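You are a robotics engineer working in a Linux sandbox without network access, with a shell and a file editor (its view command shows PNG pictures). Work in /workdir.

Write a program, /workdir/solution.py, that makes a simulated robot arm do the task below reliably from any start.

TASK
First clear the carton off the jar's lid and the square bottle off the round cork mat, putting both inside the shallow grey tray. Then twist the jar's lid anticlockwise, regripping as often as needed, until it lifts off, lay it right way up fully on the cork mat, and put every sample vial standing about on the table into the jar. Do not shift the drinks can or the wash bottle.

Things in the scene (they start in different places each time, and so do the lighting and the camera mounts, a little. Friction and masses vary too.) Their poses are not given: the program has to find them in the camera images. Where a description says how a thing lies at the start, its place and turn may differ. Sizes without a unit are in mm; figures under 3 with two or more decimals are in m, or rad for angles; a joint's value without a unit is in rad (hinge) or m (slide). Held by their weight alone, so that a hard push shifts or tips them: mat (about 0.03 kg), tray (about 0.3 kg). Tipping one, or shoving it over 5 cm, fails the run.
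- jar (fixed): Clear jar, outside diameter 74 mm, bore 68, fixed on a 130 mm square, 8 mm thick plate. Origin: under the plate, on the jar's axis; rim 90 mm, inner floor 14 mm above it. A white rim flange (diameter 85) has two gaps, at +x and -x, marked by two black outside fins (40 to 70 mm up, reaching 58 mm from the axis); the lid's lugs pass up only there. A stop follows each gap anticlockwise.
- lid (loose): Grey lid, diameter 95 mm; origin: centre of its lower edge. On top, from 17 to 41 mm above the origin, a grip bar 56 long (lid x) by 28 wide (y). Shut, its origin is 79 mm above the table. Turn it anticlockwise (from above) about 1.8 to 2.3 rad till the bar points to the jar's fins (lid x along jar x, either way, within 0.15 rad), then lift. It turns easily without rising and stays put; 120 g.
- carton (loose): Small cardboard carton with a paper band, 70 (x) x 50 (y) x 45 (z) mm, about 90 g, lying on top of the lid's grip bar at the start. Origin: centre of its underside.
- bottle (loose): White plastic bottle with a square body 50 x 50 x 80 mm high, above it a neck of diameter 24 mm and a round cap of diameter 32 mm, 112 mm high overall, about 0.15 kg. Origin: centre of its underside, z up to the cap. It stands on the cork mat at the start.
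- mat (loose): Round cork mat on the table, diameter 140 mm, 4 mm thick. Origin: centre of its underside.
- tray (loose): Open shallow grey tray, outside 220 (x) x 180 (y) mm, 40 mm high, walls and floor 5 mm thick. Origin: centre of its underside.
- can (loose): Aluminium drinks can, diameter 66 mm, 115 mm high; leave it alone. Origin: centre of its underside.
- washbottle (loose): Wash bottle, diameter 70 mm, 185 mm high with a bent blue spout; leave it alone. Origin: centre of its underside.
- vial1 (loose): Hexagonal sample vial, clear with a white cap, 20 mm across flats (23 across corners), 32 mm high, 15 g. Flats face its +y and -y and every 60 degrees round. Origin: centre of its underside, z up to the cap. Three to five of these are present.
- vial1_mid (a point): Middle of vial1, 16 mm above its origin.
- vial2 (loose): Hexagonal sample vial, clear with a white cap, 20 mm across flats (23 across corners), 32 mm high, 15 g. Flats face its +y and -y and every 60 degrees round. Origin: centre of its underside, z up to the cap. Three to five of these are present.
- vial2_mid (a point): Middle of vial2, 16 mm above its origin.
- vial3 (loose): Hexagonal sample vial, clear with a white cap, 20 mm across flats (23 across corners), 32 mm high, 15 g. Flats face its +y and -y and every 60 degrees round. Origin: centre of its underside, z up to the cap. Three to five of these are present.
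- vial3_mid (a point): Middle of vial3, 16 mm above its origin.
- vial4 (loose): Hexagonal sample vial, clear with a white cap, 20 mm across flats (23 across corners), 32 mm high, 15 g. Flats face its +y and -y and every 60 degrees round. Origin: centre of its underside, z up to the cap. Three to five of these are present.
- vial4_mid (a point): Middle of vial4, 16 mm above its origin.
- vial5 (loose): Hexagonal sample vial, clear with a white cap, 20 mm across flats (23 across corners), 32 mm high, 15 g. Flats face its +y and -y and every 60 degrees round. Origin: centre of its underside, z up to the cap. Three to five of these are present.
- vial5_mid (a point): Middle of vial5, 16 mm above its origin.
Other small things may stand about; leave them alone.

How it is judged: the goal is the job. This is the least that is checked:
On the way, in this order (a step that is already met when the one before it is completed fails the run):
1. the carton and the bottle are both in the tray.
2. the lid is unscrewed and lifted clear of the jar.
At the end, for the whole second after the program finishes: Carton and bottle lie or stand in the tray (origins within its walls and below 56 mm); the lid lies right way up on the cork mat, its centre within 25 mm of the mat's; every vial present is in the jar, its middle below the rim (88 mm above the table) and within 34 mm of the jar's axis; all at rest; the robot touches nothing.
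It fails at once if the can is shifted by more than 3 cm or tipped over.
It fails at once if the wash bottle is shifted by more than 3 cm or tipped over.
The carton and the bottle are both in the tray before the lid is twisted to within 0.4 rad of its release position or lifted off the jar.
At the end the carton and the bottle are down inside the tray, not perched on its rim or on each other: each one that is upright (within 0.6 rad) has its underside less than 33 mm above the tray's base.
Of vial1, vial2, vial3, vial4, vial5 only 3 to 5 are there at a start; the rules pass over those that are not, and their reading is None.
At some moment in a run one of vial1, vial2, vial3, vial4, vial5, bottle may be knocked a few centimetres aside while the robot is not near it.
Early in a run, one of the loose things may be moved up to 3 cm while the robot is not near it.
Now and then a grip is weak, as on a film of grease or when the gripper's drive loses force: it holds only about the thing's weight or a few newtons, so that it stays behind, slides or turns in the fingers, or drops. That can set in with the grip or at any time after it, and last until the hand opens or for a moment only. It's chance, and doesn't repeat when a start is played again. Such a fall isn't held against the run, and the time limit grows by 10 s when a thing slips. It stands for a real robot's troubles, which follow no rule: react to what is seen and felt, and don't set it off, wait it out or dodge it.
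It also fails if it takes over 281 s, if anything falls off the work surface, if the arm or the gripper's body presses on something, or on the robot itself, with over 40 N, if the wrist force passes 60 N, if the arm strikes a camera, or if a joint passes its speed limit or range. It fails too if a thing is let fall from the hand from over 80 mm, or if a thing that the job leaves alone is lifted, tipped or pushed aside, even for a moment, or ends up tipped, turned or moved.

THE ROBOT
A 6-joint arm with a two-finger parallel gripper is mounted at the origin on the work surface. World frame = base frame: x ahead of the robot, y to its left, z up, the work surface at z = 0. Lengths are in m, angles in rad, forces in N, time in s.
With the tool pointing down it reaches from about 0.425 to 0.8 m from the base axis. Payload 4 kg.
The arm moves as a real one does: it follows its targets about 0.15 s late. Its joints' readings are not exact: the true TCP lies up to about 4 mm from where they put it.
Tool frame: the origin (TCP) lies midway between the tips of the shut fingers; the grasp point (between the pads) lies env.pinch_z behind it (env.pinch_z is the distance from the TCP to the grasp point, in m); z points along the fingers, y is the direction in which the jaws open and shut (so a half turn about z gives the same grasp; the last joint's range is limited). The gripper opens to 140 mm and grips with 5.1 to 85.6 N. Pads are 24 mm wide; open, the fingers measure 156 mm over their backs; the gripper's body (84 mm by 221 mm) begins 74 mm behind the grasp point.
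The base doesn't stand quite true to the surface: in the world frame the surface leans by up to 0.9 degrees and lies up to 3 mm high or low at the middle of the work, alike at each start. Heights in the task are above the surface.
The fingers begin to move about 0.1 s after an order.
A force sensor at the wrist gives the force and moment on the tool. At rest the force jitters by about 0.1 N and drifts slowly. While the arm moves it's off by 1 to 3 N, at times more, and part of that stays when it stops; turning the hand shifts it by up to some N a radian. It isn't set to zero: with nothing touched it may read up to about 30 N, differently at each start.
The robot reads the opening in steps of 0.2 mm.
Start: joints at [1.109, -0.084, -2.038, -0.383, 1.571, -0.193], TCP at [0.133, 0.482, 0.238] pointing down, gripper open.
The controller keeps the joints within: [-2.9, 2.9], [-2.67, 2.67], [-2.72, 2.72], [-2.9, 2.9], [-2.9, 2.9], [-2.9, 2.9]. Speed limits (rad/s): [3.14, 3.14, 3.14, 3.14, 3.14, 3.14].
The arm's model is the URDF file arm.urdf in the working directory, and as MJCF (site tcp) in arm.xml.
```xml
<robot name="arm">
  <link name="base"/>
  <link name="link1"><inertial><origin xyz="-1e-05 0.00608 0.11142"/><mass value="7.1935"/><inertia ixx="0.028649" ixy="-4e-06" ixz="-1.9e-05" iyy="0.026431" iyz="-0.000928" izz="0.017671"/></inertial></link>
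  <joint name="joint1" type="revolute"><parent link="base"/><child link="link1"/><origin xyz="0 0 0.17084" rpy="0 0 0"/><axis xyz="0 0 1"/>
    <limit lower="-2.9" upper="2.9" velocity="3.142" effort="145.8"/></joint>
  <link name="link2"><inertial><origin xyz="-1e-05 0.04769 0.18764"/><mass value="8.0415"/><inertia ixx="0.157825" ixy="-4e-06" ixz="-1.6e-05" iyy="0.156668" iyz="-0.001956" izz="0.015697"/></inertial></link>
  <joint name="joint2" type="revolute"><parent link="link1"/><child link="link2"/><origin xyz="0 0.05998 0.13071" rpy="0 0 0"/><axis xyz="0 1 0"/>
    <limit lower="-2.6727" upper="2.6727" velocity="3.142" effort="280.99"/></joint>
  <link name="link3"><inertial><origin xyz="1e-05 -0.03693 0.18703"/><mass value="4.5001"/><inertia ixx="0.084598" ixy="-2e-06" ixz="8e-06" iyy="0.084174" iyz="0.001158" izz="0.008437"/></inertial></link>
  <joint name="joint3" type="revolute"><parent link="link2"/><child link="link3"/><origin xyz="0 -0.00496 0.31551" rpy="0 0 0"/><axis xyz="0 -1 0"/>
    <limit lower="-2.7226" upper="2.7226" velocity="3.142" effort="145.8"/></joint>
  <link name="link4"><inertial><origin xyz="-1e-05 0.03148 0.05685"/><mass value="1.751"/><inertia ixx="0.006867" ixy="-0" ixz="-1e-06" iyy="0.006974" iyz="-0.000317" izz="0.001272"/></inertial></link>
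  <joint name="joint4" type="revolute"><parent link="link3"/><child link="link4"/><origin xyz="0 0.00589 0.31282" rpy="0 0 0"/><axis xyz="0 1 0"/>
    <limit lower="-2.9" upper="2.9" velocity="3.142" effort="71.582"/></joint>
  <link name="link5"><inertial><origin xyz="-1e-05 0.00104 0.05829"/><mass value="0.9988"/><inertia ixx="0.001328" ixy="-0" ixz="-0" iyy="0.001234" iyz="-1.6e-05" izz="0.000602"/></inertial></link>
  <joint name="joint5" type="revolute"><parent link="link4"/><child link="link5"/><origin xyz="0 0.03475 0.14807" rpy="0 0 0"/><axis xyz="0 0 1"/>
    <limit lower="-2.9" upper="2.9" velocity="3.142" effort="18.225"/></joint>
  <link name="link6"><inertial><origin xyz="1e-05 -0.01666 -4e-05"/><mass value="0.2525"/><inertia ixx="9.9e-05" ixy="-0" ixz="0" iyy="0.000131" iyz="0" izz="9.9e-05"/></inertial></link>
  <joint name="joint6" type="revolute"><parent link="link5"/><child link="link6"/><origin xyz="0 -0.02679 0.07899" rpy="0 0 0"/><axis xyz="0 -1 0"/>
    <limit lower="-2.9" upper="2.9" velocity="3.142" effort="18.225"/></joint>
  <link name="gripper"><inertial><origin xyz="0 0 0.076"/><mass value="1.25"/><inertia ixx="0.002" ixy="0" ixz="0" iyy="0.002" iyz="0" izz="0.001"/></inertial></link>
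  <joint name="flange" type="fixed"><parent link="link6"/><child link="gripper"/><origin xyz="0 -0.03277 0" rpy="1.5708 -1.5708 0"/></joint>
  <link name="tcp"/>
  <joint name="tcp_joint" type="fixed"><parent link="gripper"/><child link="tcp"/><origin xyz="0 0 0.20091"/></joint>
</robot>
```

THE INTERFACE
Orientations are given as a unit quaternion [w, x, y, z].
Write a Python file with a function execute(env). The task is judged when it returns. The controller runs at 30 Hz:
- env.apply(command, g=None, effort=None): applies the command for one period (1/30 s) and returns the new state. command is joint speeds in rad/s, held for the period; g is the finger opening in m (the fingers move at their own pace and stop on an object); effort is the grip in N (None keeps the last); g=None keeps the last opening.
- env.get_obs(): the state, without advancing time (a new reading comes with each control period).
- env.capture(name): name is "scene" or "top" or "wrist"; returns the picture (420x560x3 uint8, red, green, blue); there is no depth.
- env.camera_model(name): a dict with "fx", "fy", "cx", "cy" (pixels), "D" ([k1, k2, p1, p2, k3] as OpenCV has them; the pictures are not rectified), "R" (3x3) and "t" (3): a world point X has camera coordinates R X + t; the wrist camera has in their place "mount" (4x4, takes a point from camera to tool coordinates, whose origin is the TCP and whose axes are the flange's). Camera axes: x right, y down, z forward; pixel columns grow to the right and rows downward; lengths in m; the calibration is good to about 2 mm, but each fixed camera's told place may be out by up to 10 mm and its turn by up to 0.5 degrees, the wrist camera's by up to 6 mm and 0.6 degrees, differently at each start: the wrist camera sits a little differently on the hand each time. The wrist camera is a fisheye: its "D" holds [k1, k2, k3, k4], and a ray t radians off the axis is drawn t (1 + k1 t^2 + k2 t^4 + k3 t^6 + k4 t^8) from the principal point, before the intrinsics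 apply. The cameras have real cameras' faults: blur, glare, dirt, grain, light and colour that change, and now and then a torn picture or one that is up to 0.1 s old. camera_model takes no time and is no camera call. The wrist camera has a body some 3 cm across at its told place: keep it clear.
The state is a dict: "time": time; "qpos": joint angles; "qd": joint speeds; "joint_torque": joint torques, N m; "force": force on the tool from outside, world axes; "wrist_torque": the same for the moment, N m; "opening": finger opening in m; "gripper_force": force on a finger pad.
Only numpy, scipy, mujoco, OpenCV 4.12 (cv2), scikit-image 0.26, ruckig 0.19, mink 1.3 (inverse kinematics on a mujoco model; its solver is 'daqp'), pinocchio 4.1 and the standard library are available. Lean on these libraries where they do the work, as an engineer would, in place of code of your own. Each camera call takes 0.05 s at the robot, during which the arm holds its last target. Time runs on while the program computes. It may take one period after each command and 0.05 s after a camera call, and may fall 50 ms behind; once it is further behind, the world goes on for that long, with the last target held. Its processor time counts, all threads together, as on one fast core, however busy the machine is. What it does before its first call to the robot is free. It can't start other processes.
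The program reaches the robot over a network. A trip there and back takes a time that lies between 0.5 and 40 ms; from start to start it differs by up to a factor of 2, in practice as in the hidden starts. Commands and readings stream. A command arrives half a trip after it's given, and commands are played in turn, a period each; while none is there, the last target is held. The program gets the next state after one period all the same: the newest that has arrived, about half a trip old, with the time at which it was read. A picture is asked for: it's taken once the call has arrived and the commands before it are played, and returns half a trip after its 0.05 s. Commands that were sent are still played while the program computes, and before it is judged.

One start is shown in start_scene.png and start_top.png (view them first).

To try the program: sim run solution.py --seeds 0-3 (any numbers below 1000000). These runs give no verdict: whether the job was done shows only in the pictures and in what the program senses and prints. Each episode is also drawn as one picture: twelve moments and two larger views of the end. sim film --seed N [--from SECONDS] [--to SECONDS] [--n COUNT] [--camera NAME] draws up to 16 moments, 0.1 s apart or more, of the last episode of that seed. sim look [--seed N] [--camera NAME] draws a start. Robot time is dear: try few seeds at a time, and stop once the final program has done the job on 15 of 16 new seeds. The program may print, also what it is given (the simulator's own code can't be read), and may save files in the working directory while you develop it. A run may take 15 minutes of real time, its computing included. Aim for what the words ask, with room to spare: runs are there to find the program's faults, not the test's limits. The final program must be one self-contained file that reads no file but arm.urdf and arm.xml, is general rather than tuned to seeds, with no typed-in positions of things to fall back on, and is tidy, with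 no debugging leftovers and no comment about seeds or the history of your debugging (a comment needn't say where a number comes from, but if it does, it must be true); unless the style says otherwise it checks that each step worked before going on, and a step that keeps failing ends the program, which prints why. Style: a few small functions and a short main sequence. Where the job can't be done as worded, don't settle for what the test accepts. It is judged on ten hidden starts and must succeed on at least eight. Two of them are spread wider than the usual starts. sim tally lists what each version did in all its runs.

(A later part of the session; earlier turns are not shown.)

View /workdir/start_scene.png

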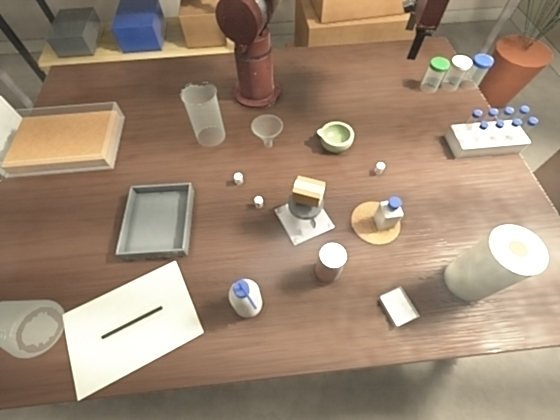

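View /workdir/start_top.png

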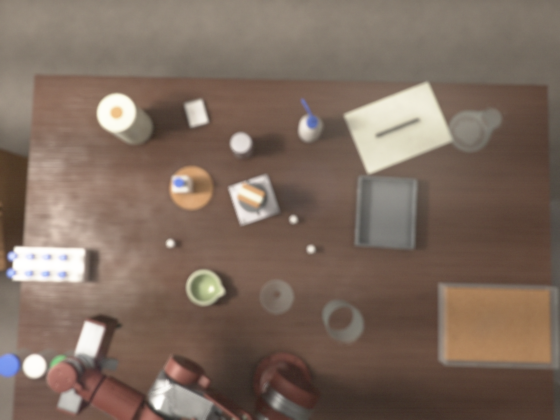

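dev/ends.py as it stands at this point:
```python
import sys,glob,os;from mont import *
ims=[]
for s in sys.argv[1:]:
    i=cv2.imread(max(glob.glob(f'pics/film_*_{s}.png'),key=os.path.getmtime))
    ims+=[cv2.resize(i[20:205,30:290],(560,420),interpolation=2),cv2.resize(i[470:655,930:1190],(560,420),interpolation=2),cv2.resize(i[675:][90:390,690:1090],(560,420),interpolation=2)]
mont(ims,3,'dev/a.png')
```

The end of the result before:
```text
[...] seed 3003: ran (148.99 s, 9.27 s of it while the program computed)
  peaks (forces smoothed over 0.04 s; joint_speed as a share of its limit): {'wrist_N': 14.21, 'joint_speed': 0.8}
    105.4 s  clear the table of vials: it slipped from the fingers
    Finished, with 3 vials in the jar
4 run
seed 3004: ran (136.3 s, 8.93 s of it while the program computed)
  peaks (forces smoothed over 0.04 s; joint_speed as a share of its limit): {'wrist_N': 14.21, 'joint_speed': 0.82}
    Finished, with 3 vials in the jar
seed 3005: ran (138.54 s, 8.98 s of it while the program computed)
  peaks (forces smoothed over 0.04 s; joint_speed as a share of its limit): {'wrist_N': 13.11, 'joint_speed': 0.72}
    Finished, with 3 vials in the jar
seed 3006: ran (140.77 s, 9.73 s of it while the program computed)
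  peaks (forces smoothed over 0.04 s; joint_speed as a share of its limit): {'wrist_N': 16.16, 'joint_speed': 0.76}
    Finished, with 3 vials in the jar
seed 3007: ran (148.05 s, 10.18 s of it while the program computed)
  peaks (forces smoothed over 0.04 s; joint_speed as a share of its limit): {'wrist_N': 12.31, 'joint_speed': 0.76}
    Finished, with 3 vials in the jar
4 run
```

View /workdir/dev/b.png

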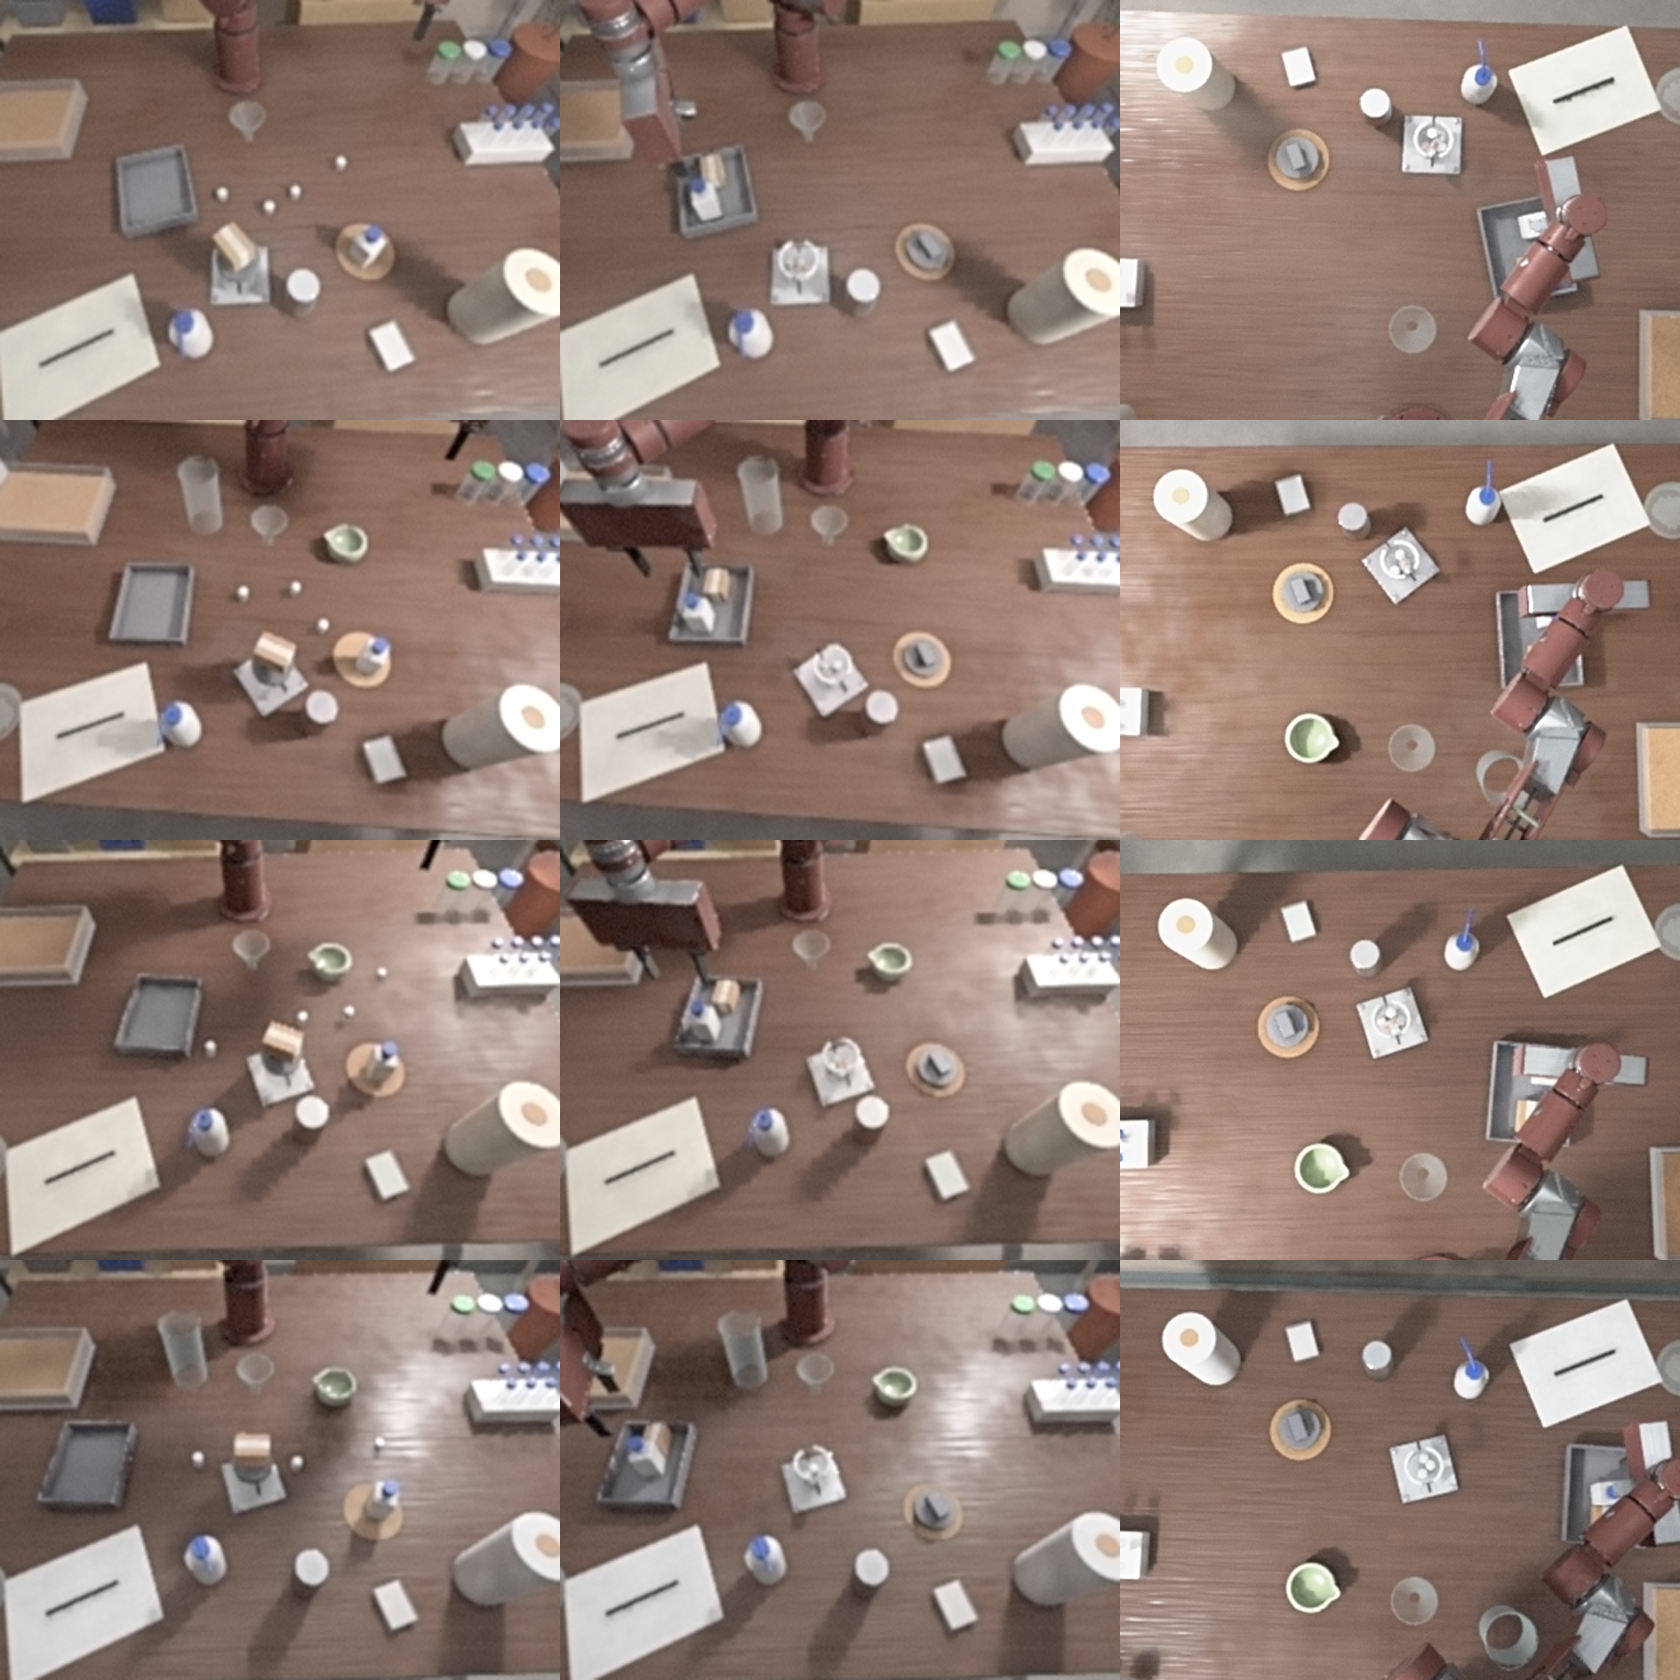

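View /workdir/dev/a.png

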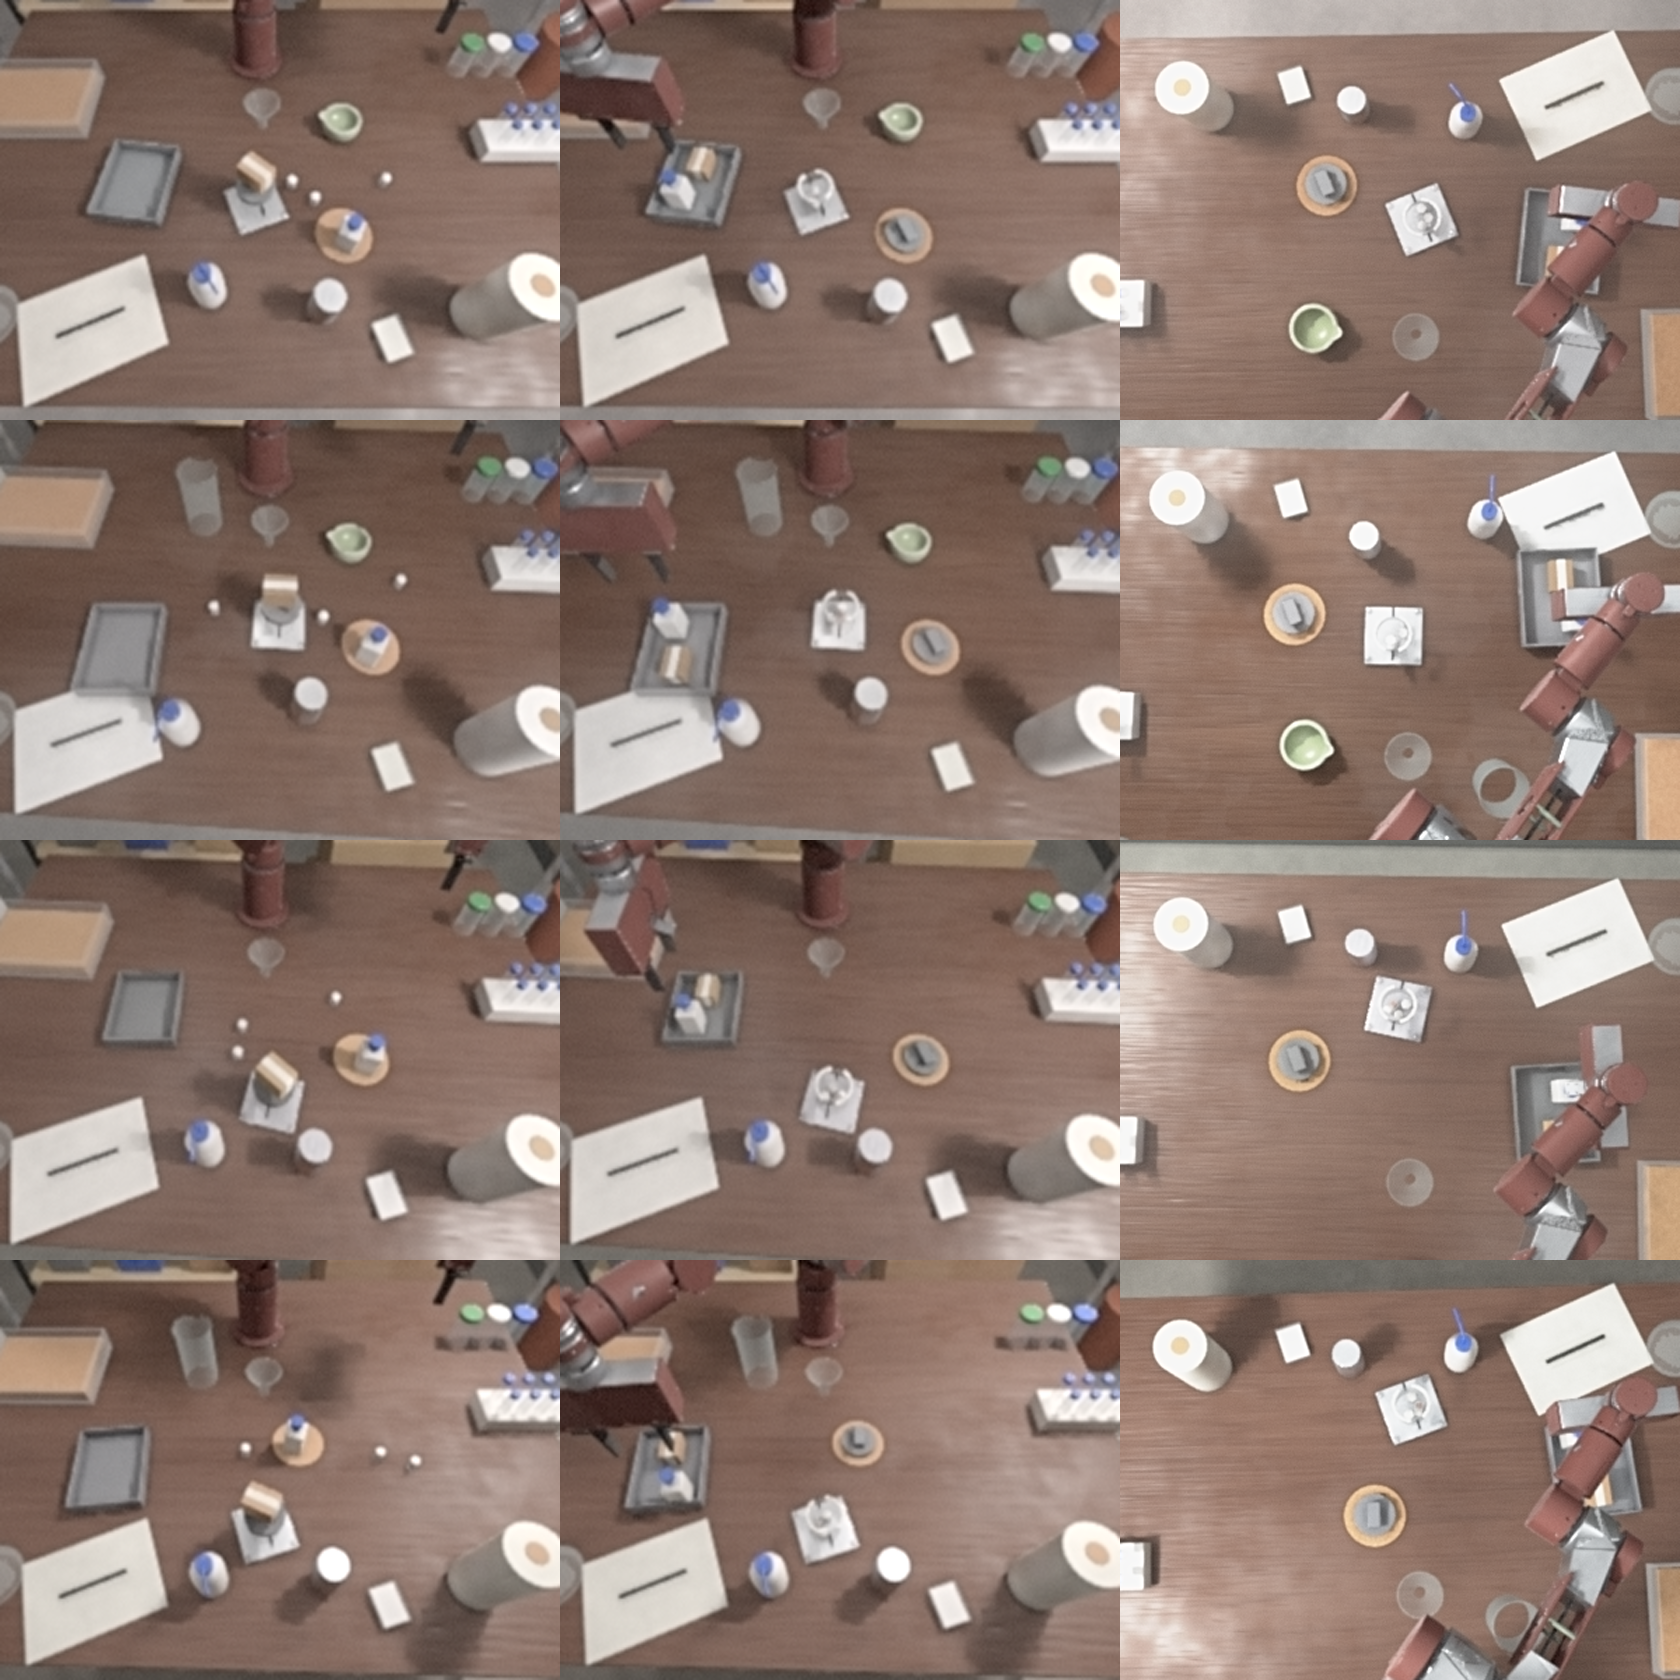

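```bash
cd /workdir; for b in 3008-3011 3012-3016; do sim run solution.py --seeds $b | grep -v "done:\|printed\|drawn"; done; python dev/ends.py 3008 3009 3010 3011; cp dev/a.png dev/b.png; python dev/ends.py 3012 3013 3014 3015 3016; md5sum solution.py; sim tally solution.py | tail -30
```

View /workdir/dev/b.png

View /workdir/dev/a.png

```text
seed 3008: ran (177.81 s, 10.32 s of it while the program computed)
  peaks (forces smoothed over 0.04 s; joint_speed as a share of its limit): {'wrist_N': 10.65, 'joint_speed': 0.76}
    117.7 s  clear the table of vials: it slipped from the fingers
    Finished, with 5 vials in the jar
seed 3009: ran (150.7 s, 9.31 s of it while the program computed)
  peaks (forces smoothed over 0.04 s; joint_speed as a share of its limit): {'wrist_N': 14.64, 'joint_speed': 0.71}
    Finished, with 4 vials in the jar
seed 3010: ran (137.11 s, 9.02 s of it while the program computed)
  peaks (forces smoothed over 0.04 s; joint_speed as a share of its limit): {'wrist_N': 12.19, 'joint_speed': 0.76}
    Finished, with 3 vials in the jar
seed 3011: ran (170.36 s, 10.12 s of it while the program computed)
  peaks (forces smoothed over 0.04 s; joint_speed as a share of its limit): {'wrist_N': 11.65, 'joint_speed': 0.81}
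    Finished, with 5 vials in the jar
4 run
seed 3012: ran (165.39 s, 9.74 s of it while the program computed)
  peaks (forces smoothed over 0.04 s; joint_speed as a share of its limit): {'wrist_N': 13.32, 'joint_speed': 0.68}
    Finished, with 5 vials in the jar
seed 3013: ran (166.66 s, 9.69 s of it while the program computed)
  peaks (forces smoothed over 0.04 s; joint_speed as a share of its limit): {'wrist_N': 13.74, 'joint_speed': 0.71}
    Finished, with 5 vials in the jar
seed 3014: ran (167.48 s, 9.99 s of it while the program computed)
  peaks (forces smoothed over 0.04 s; joint_speed as a share of its limit): {'wrist_N': 9.56, 'joint_speed': 0.77}
    Finished, with 5 vials in the jar
seed 3015: ran (167.77 s, 10.55 s of it while the program computed)
  peaks (forces smoothed over 0.04 s; joint_speed as a share of its limit): {'wrist_N': 11.23, 'joint_speed': 0.69}
    116.2 s  clear the table of vials: it slipped from the fingers
    Finished, with 4 vials in the jar
seed 3016: ran (138.26 s, 9.04 s of it while the program computed)
  peaks (forces smoothed over 0.04 s; joint_speed as a share of its limit): {'wrist_N': 9.87, 'joint_speed': 0.6}
    Finished, with 3 vials in the jar
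5 run
d6e92aeb727c0ea2d0c6d43b83c311ee  solution.py
versions 1-3: 9 runs
version 4, dev/p0.py: 2 runs, on seeds 0,22; peak wrist force 0 N, highest fall 0 mm, largest shift of a thing to be left alone 0 mm
version 5, dev/logged.py: 4 runs, on seeds 0,3-4,22; peak wrist force 24 N, highest fall 163 mm, largest shift of a thing to be left alone 8 mm
version 6, dev/logged.py: 4 runs, on seeds 0,14-15,24; peak wrist force 45 N, highest fall 15 mm, largest shift of a thing to be left alone 0 mm
version 7, dev/logged.py: 4 runs, on seeds 0,15,17,24; peak wrist force 16 N, highest fall 13 mm, largest shift of a thing to be left alone 0 mm
version 8, dev/logged.py: 4 runs, on seeds 5,8,10,13; peak wrist force 2 N, highest fall 0 mm, largest shift of a thing to be left alone 0 mm
version 9, dev/logged.py: 4 runs, on seeds 5,8,10,13; peak wrist force 14 N, highest fall 130 mm, largest shift of a thing to be left alone 0 mm
version 10, solution.py: 8 runs, on seeds 1001-1008; peak wrist force 17 N, highest fall 15 mm, largest shift of a thing to be left alone 0 mm
version 11, dev/logged.py: 1 runs, on seeds 1003; peak wrist force 2 N, highest fall 0 mm, largest shift of a thing to be left alone 0 mm
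version 12, dev/logged.py: 1 runs, on seeds 1003; peak wrist force 17 N, highest fall 8 mm, largest shift of a thing to be left alone 0 mm
version 13, solution.py: 8 runs, on seeds 2001-2008; peak wrist force 16 N, highest fall 16 mm, largest shift of a thing to be left alone 0 mm
version 14, dev/logged.py: 1 runs, on seeds 2006; peak wrist force 18 N, highest fall 0 mm, largest shift of a thing to be left alone 0 mm
version 15, solution.py as it stands: 17 runs, on seeds 2006,3001-3016; peak wrist force 18 N, highest fall 17 mm, largest shift of a thing to be left alone 0 mm
```

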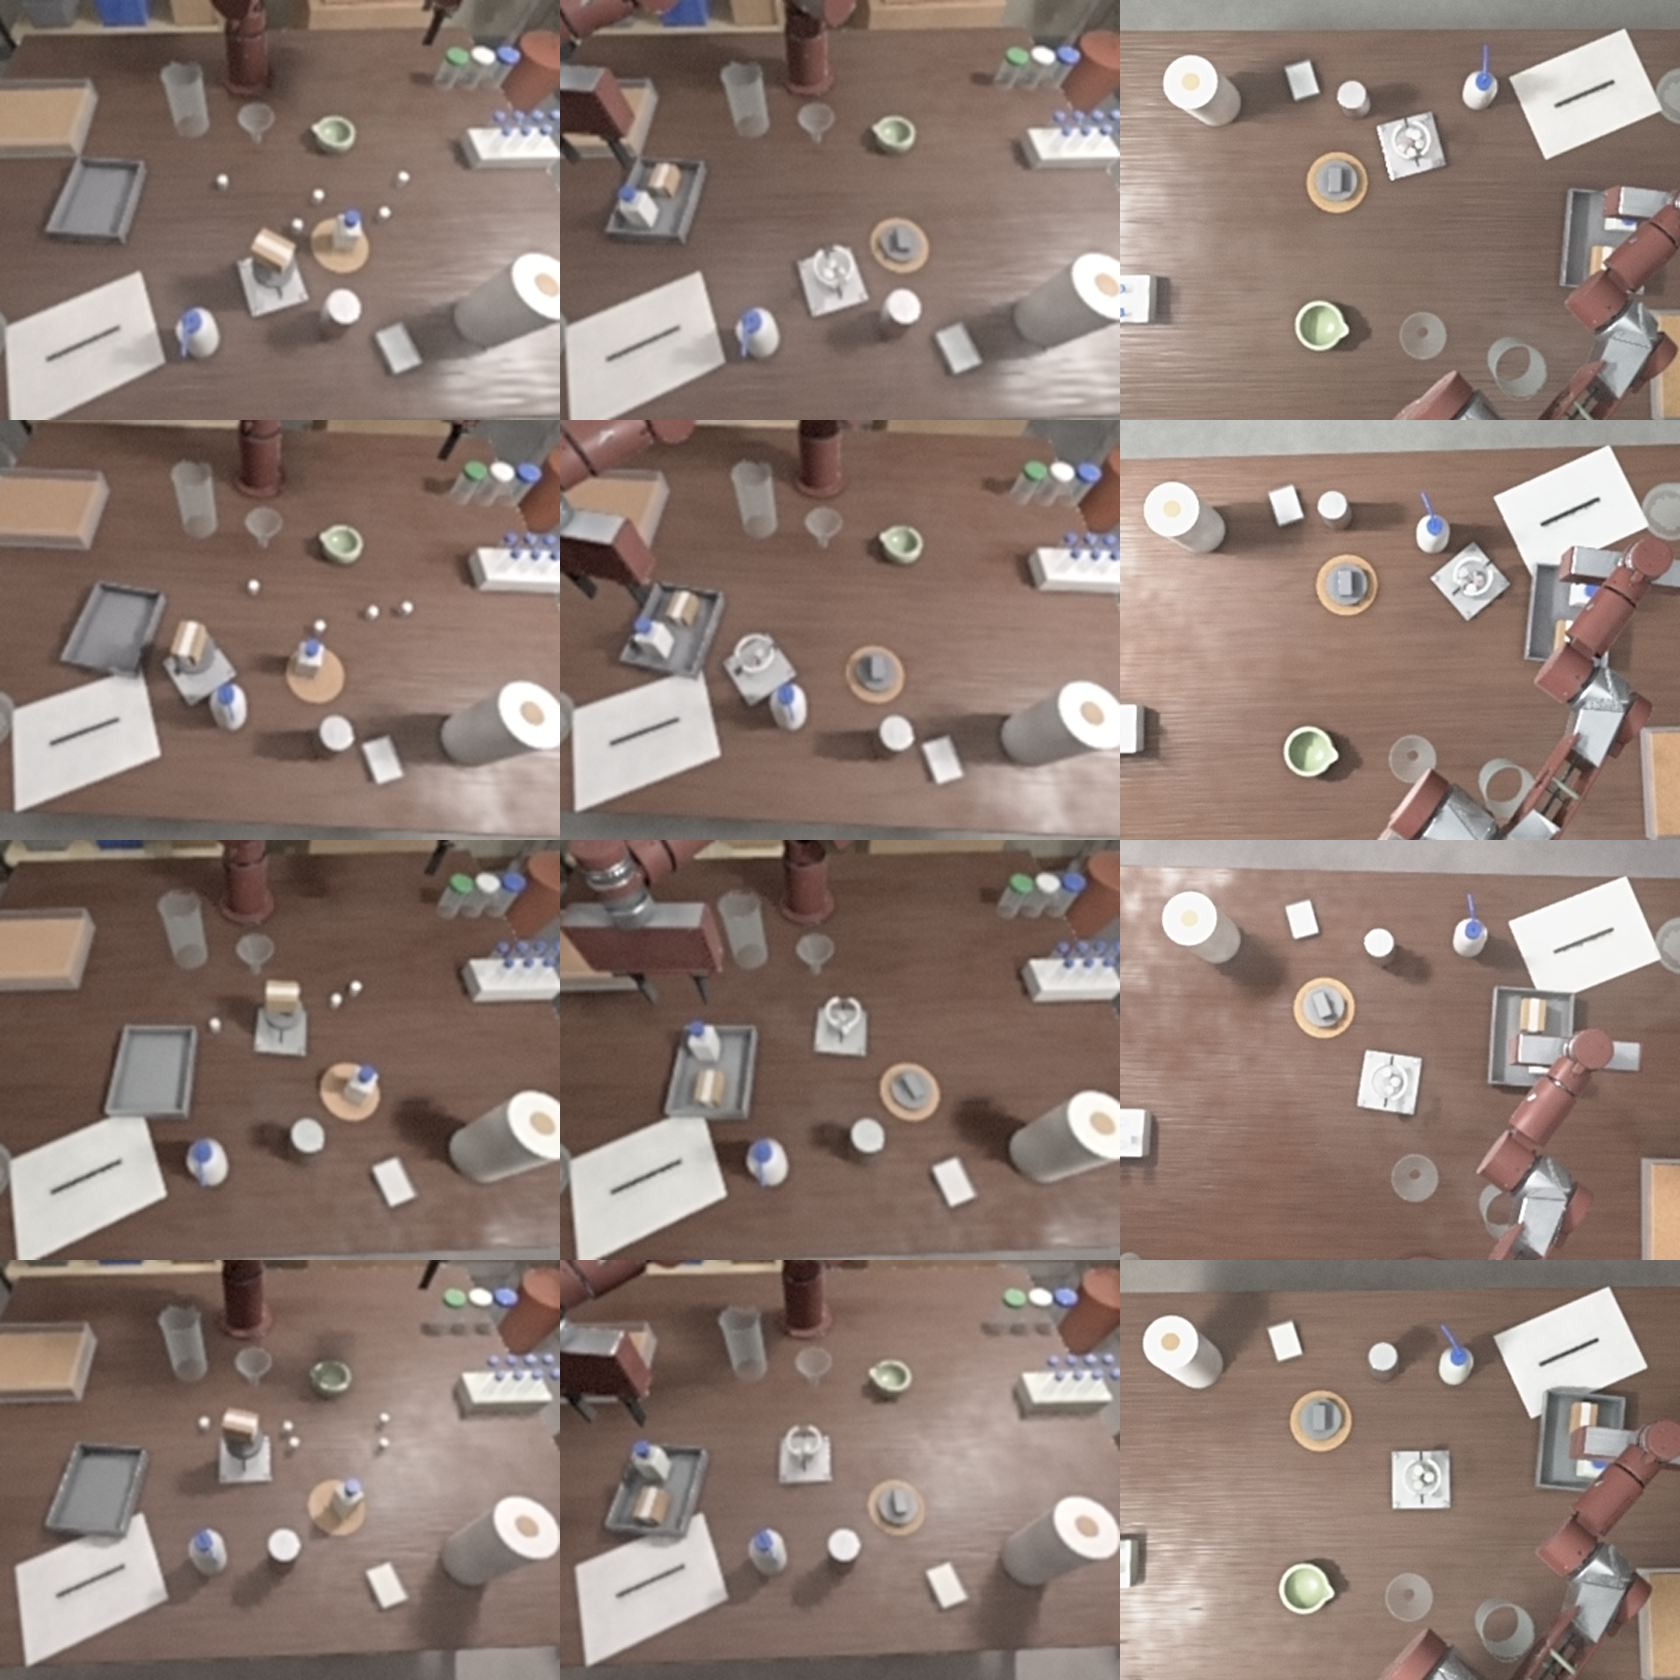

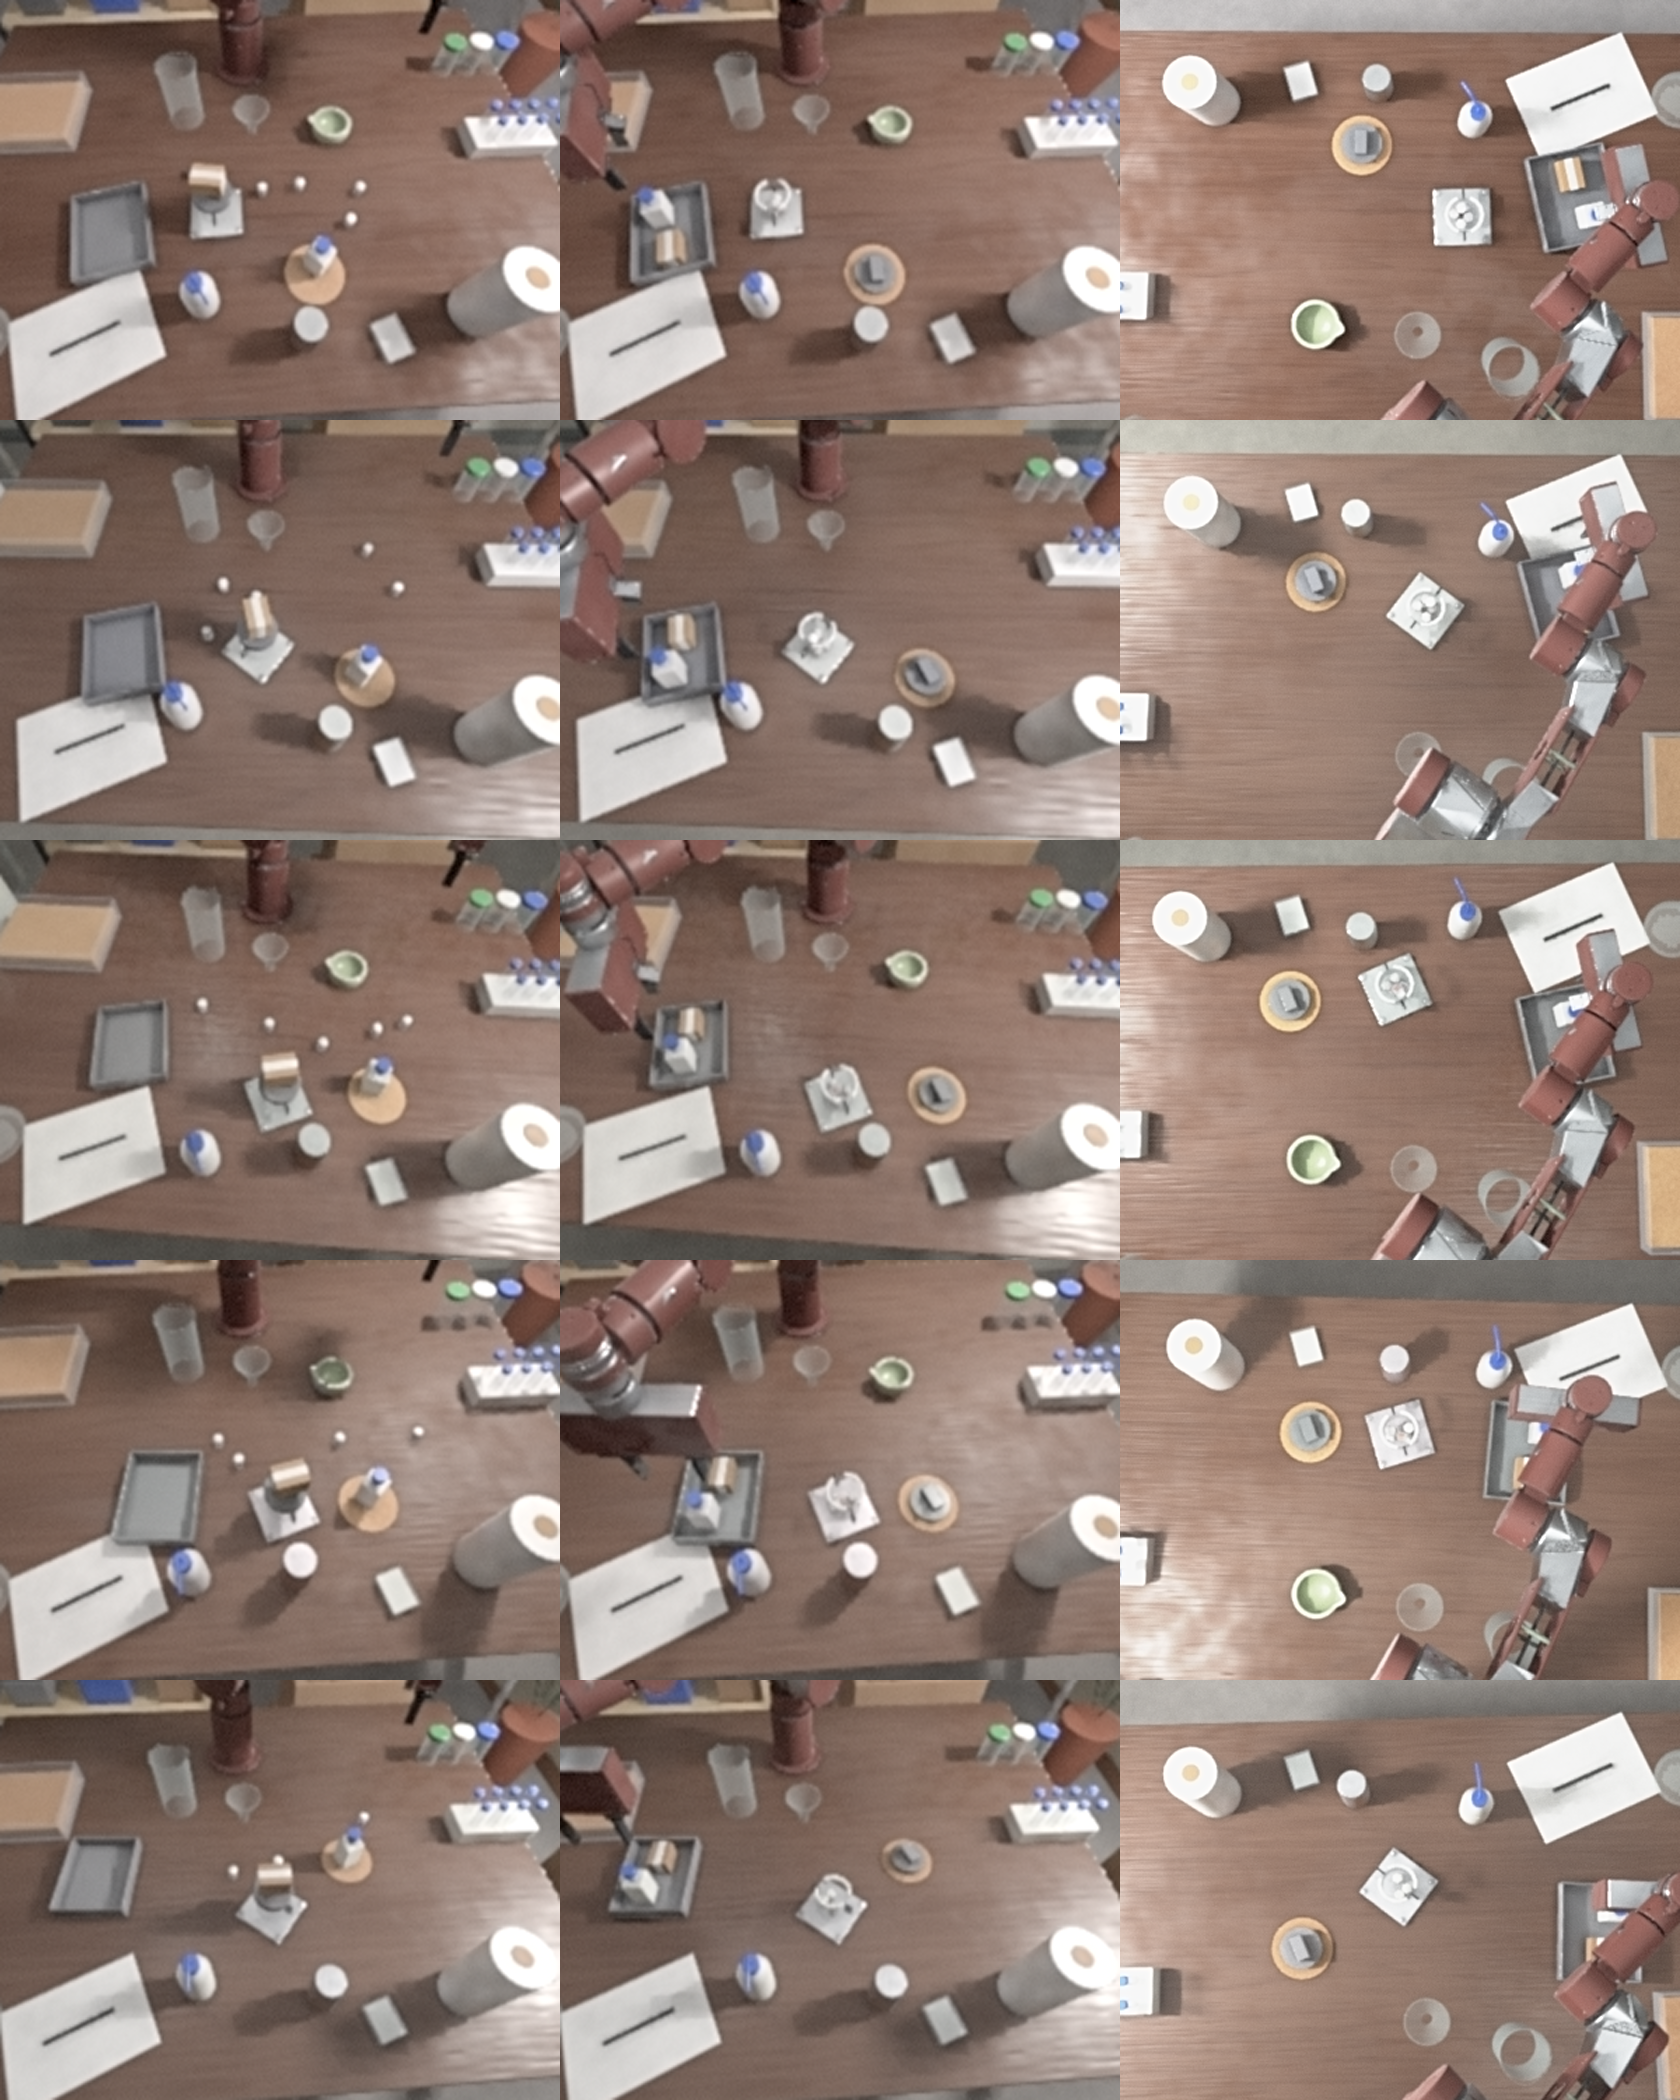

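```bash
cd /workdir; rm -rf dev __pycache__; md5sum solution.py; wc -l solution.py; grep -n -i "seed\|debug\|pickle\|open(" solution.py; ls
```

```text
d6e92aeb727c0ea2d0c6d43b83c311ee  solution.py
912 solution.py
arm.urdf
arm.xml
pics
solution.py
start_scene.png
start_top.png
```

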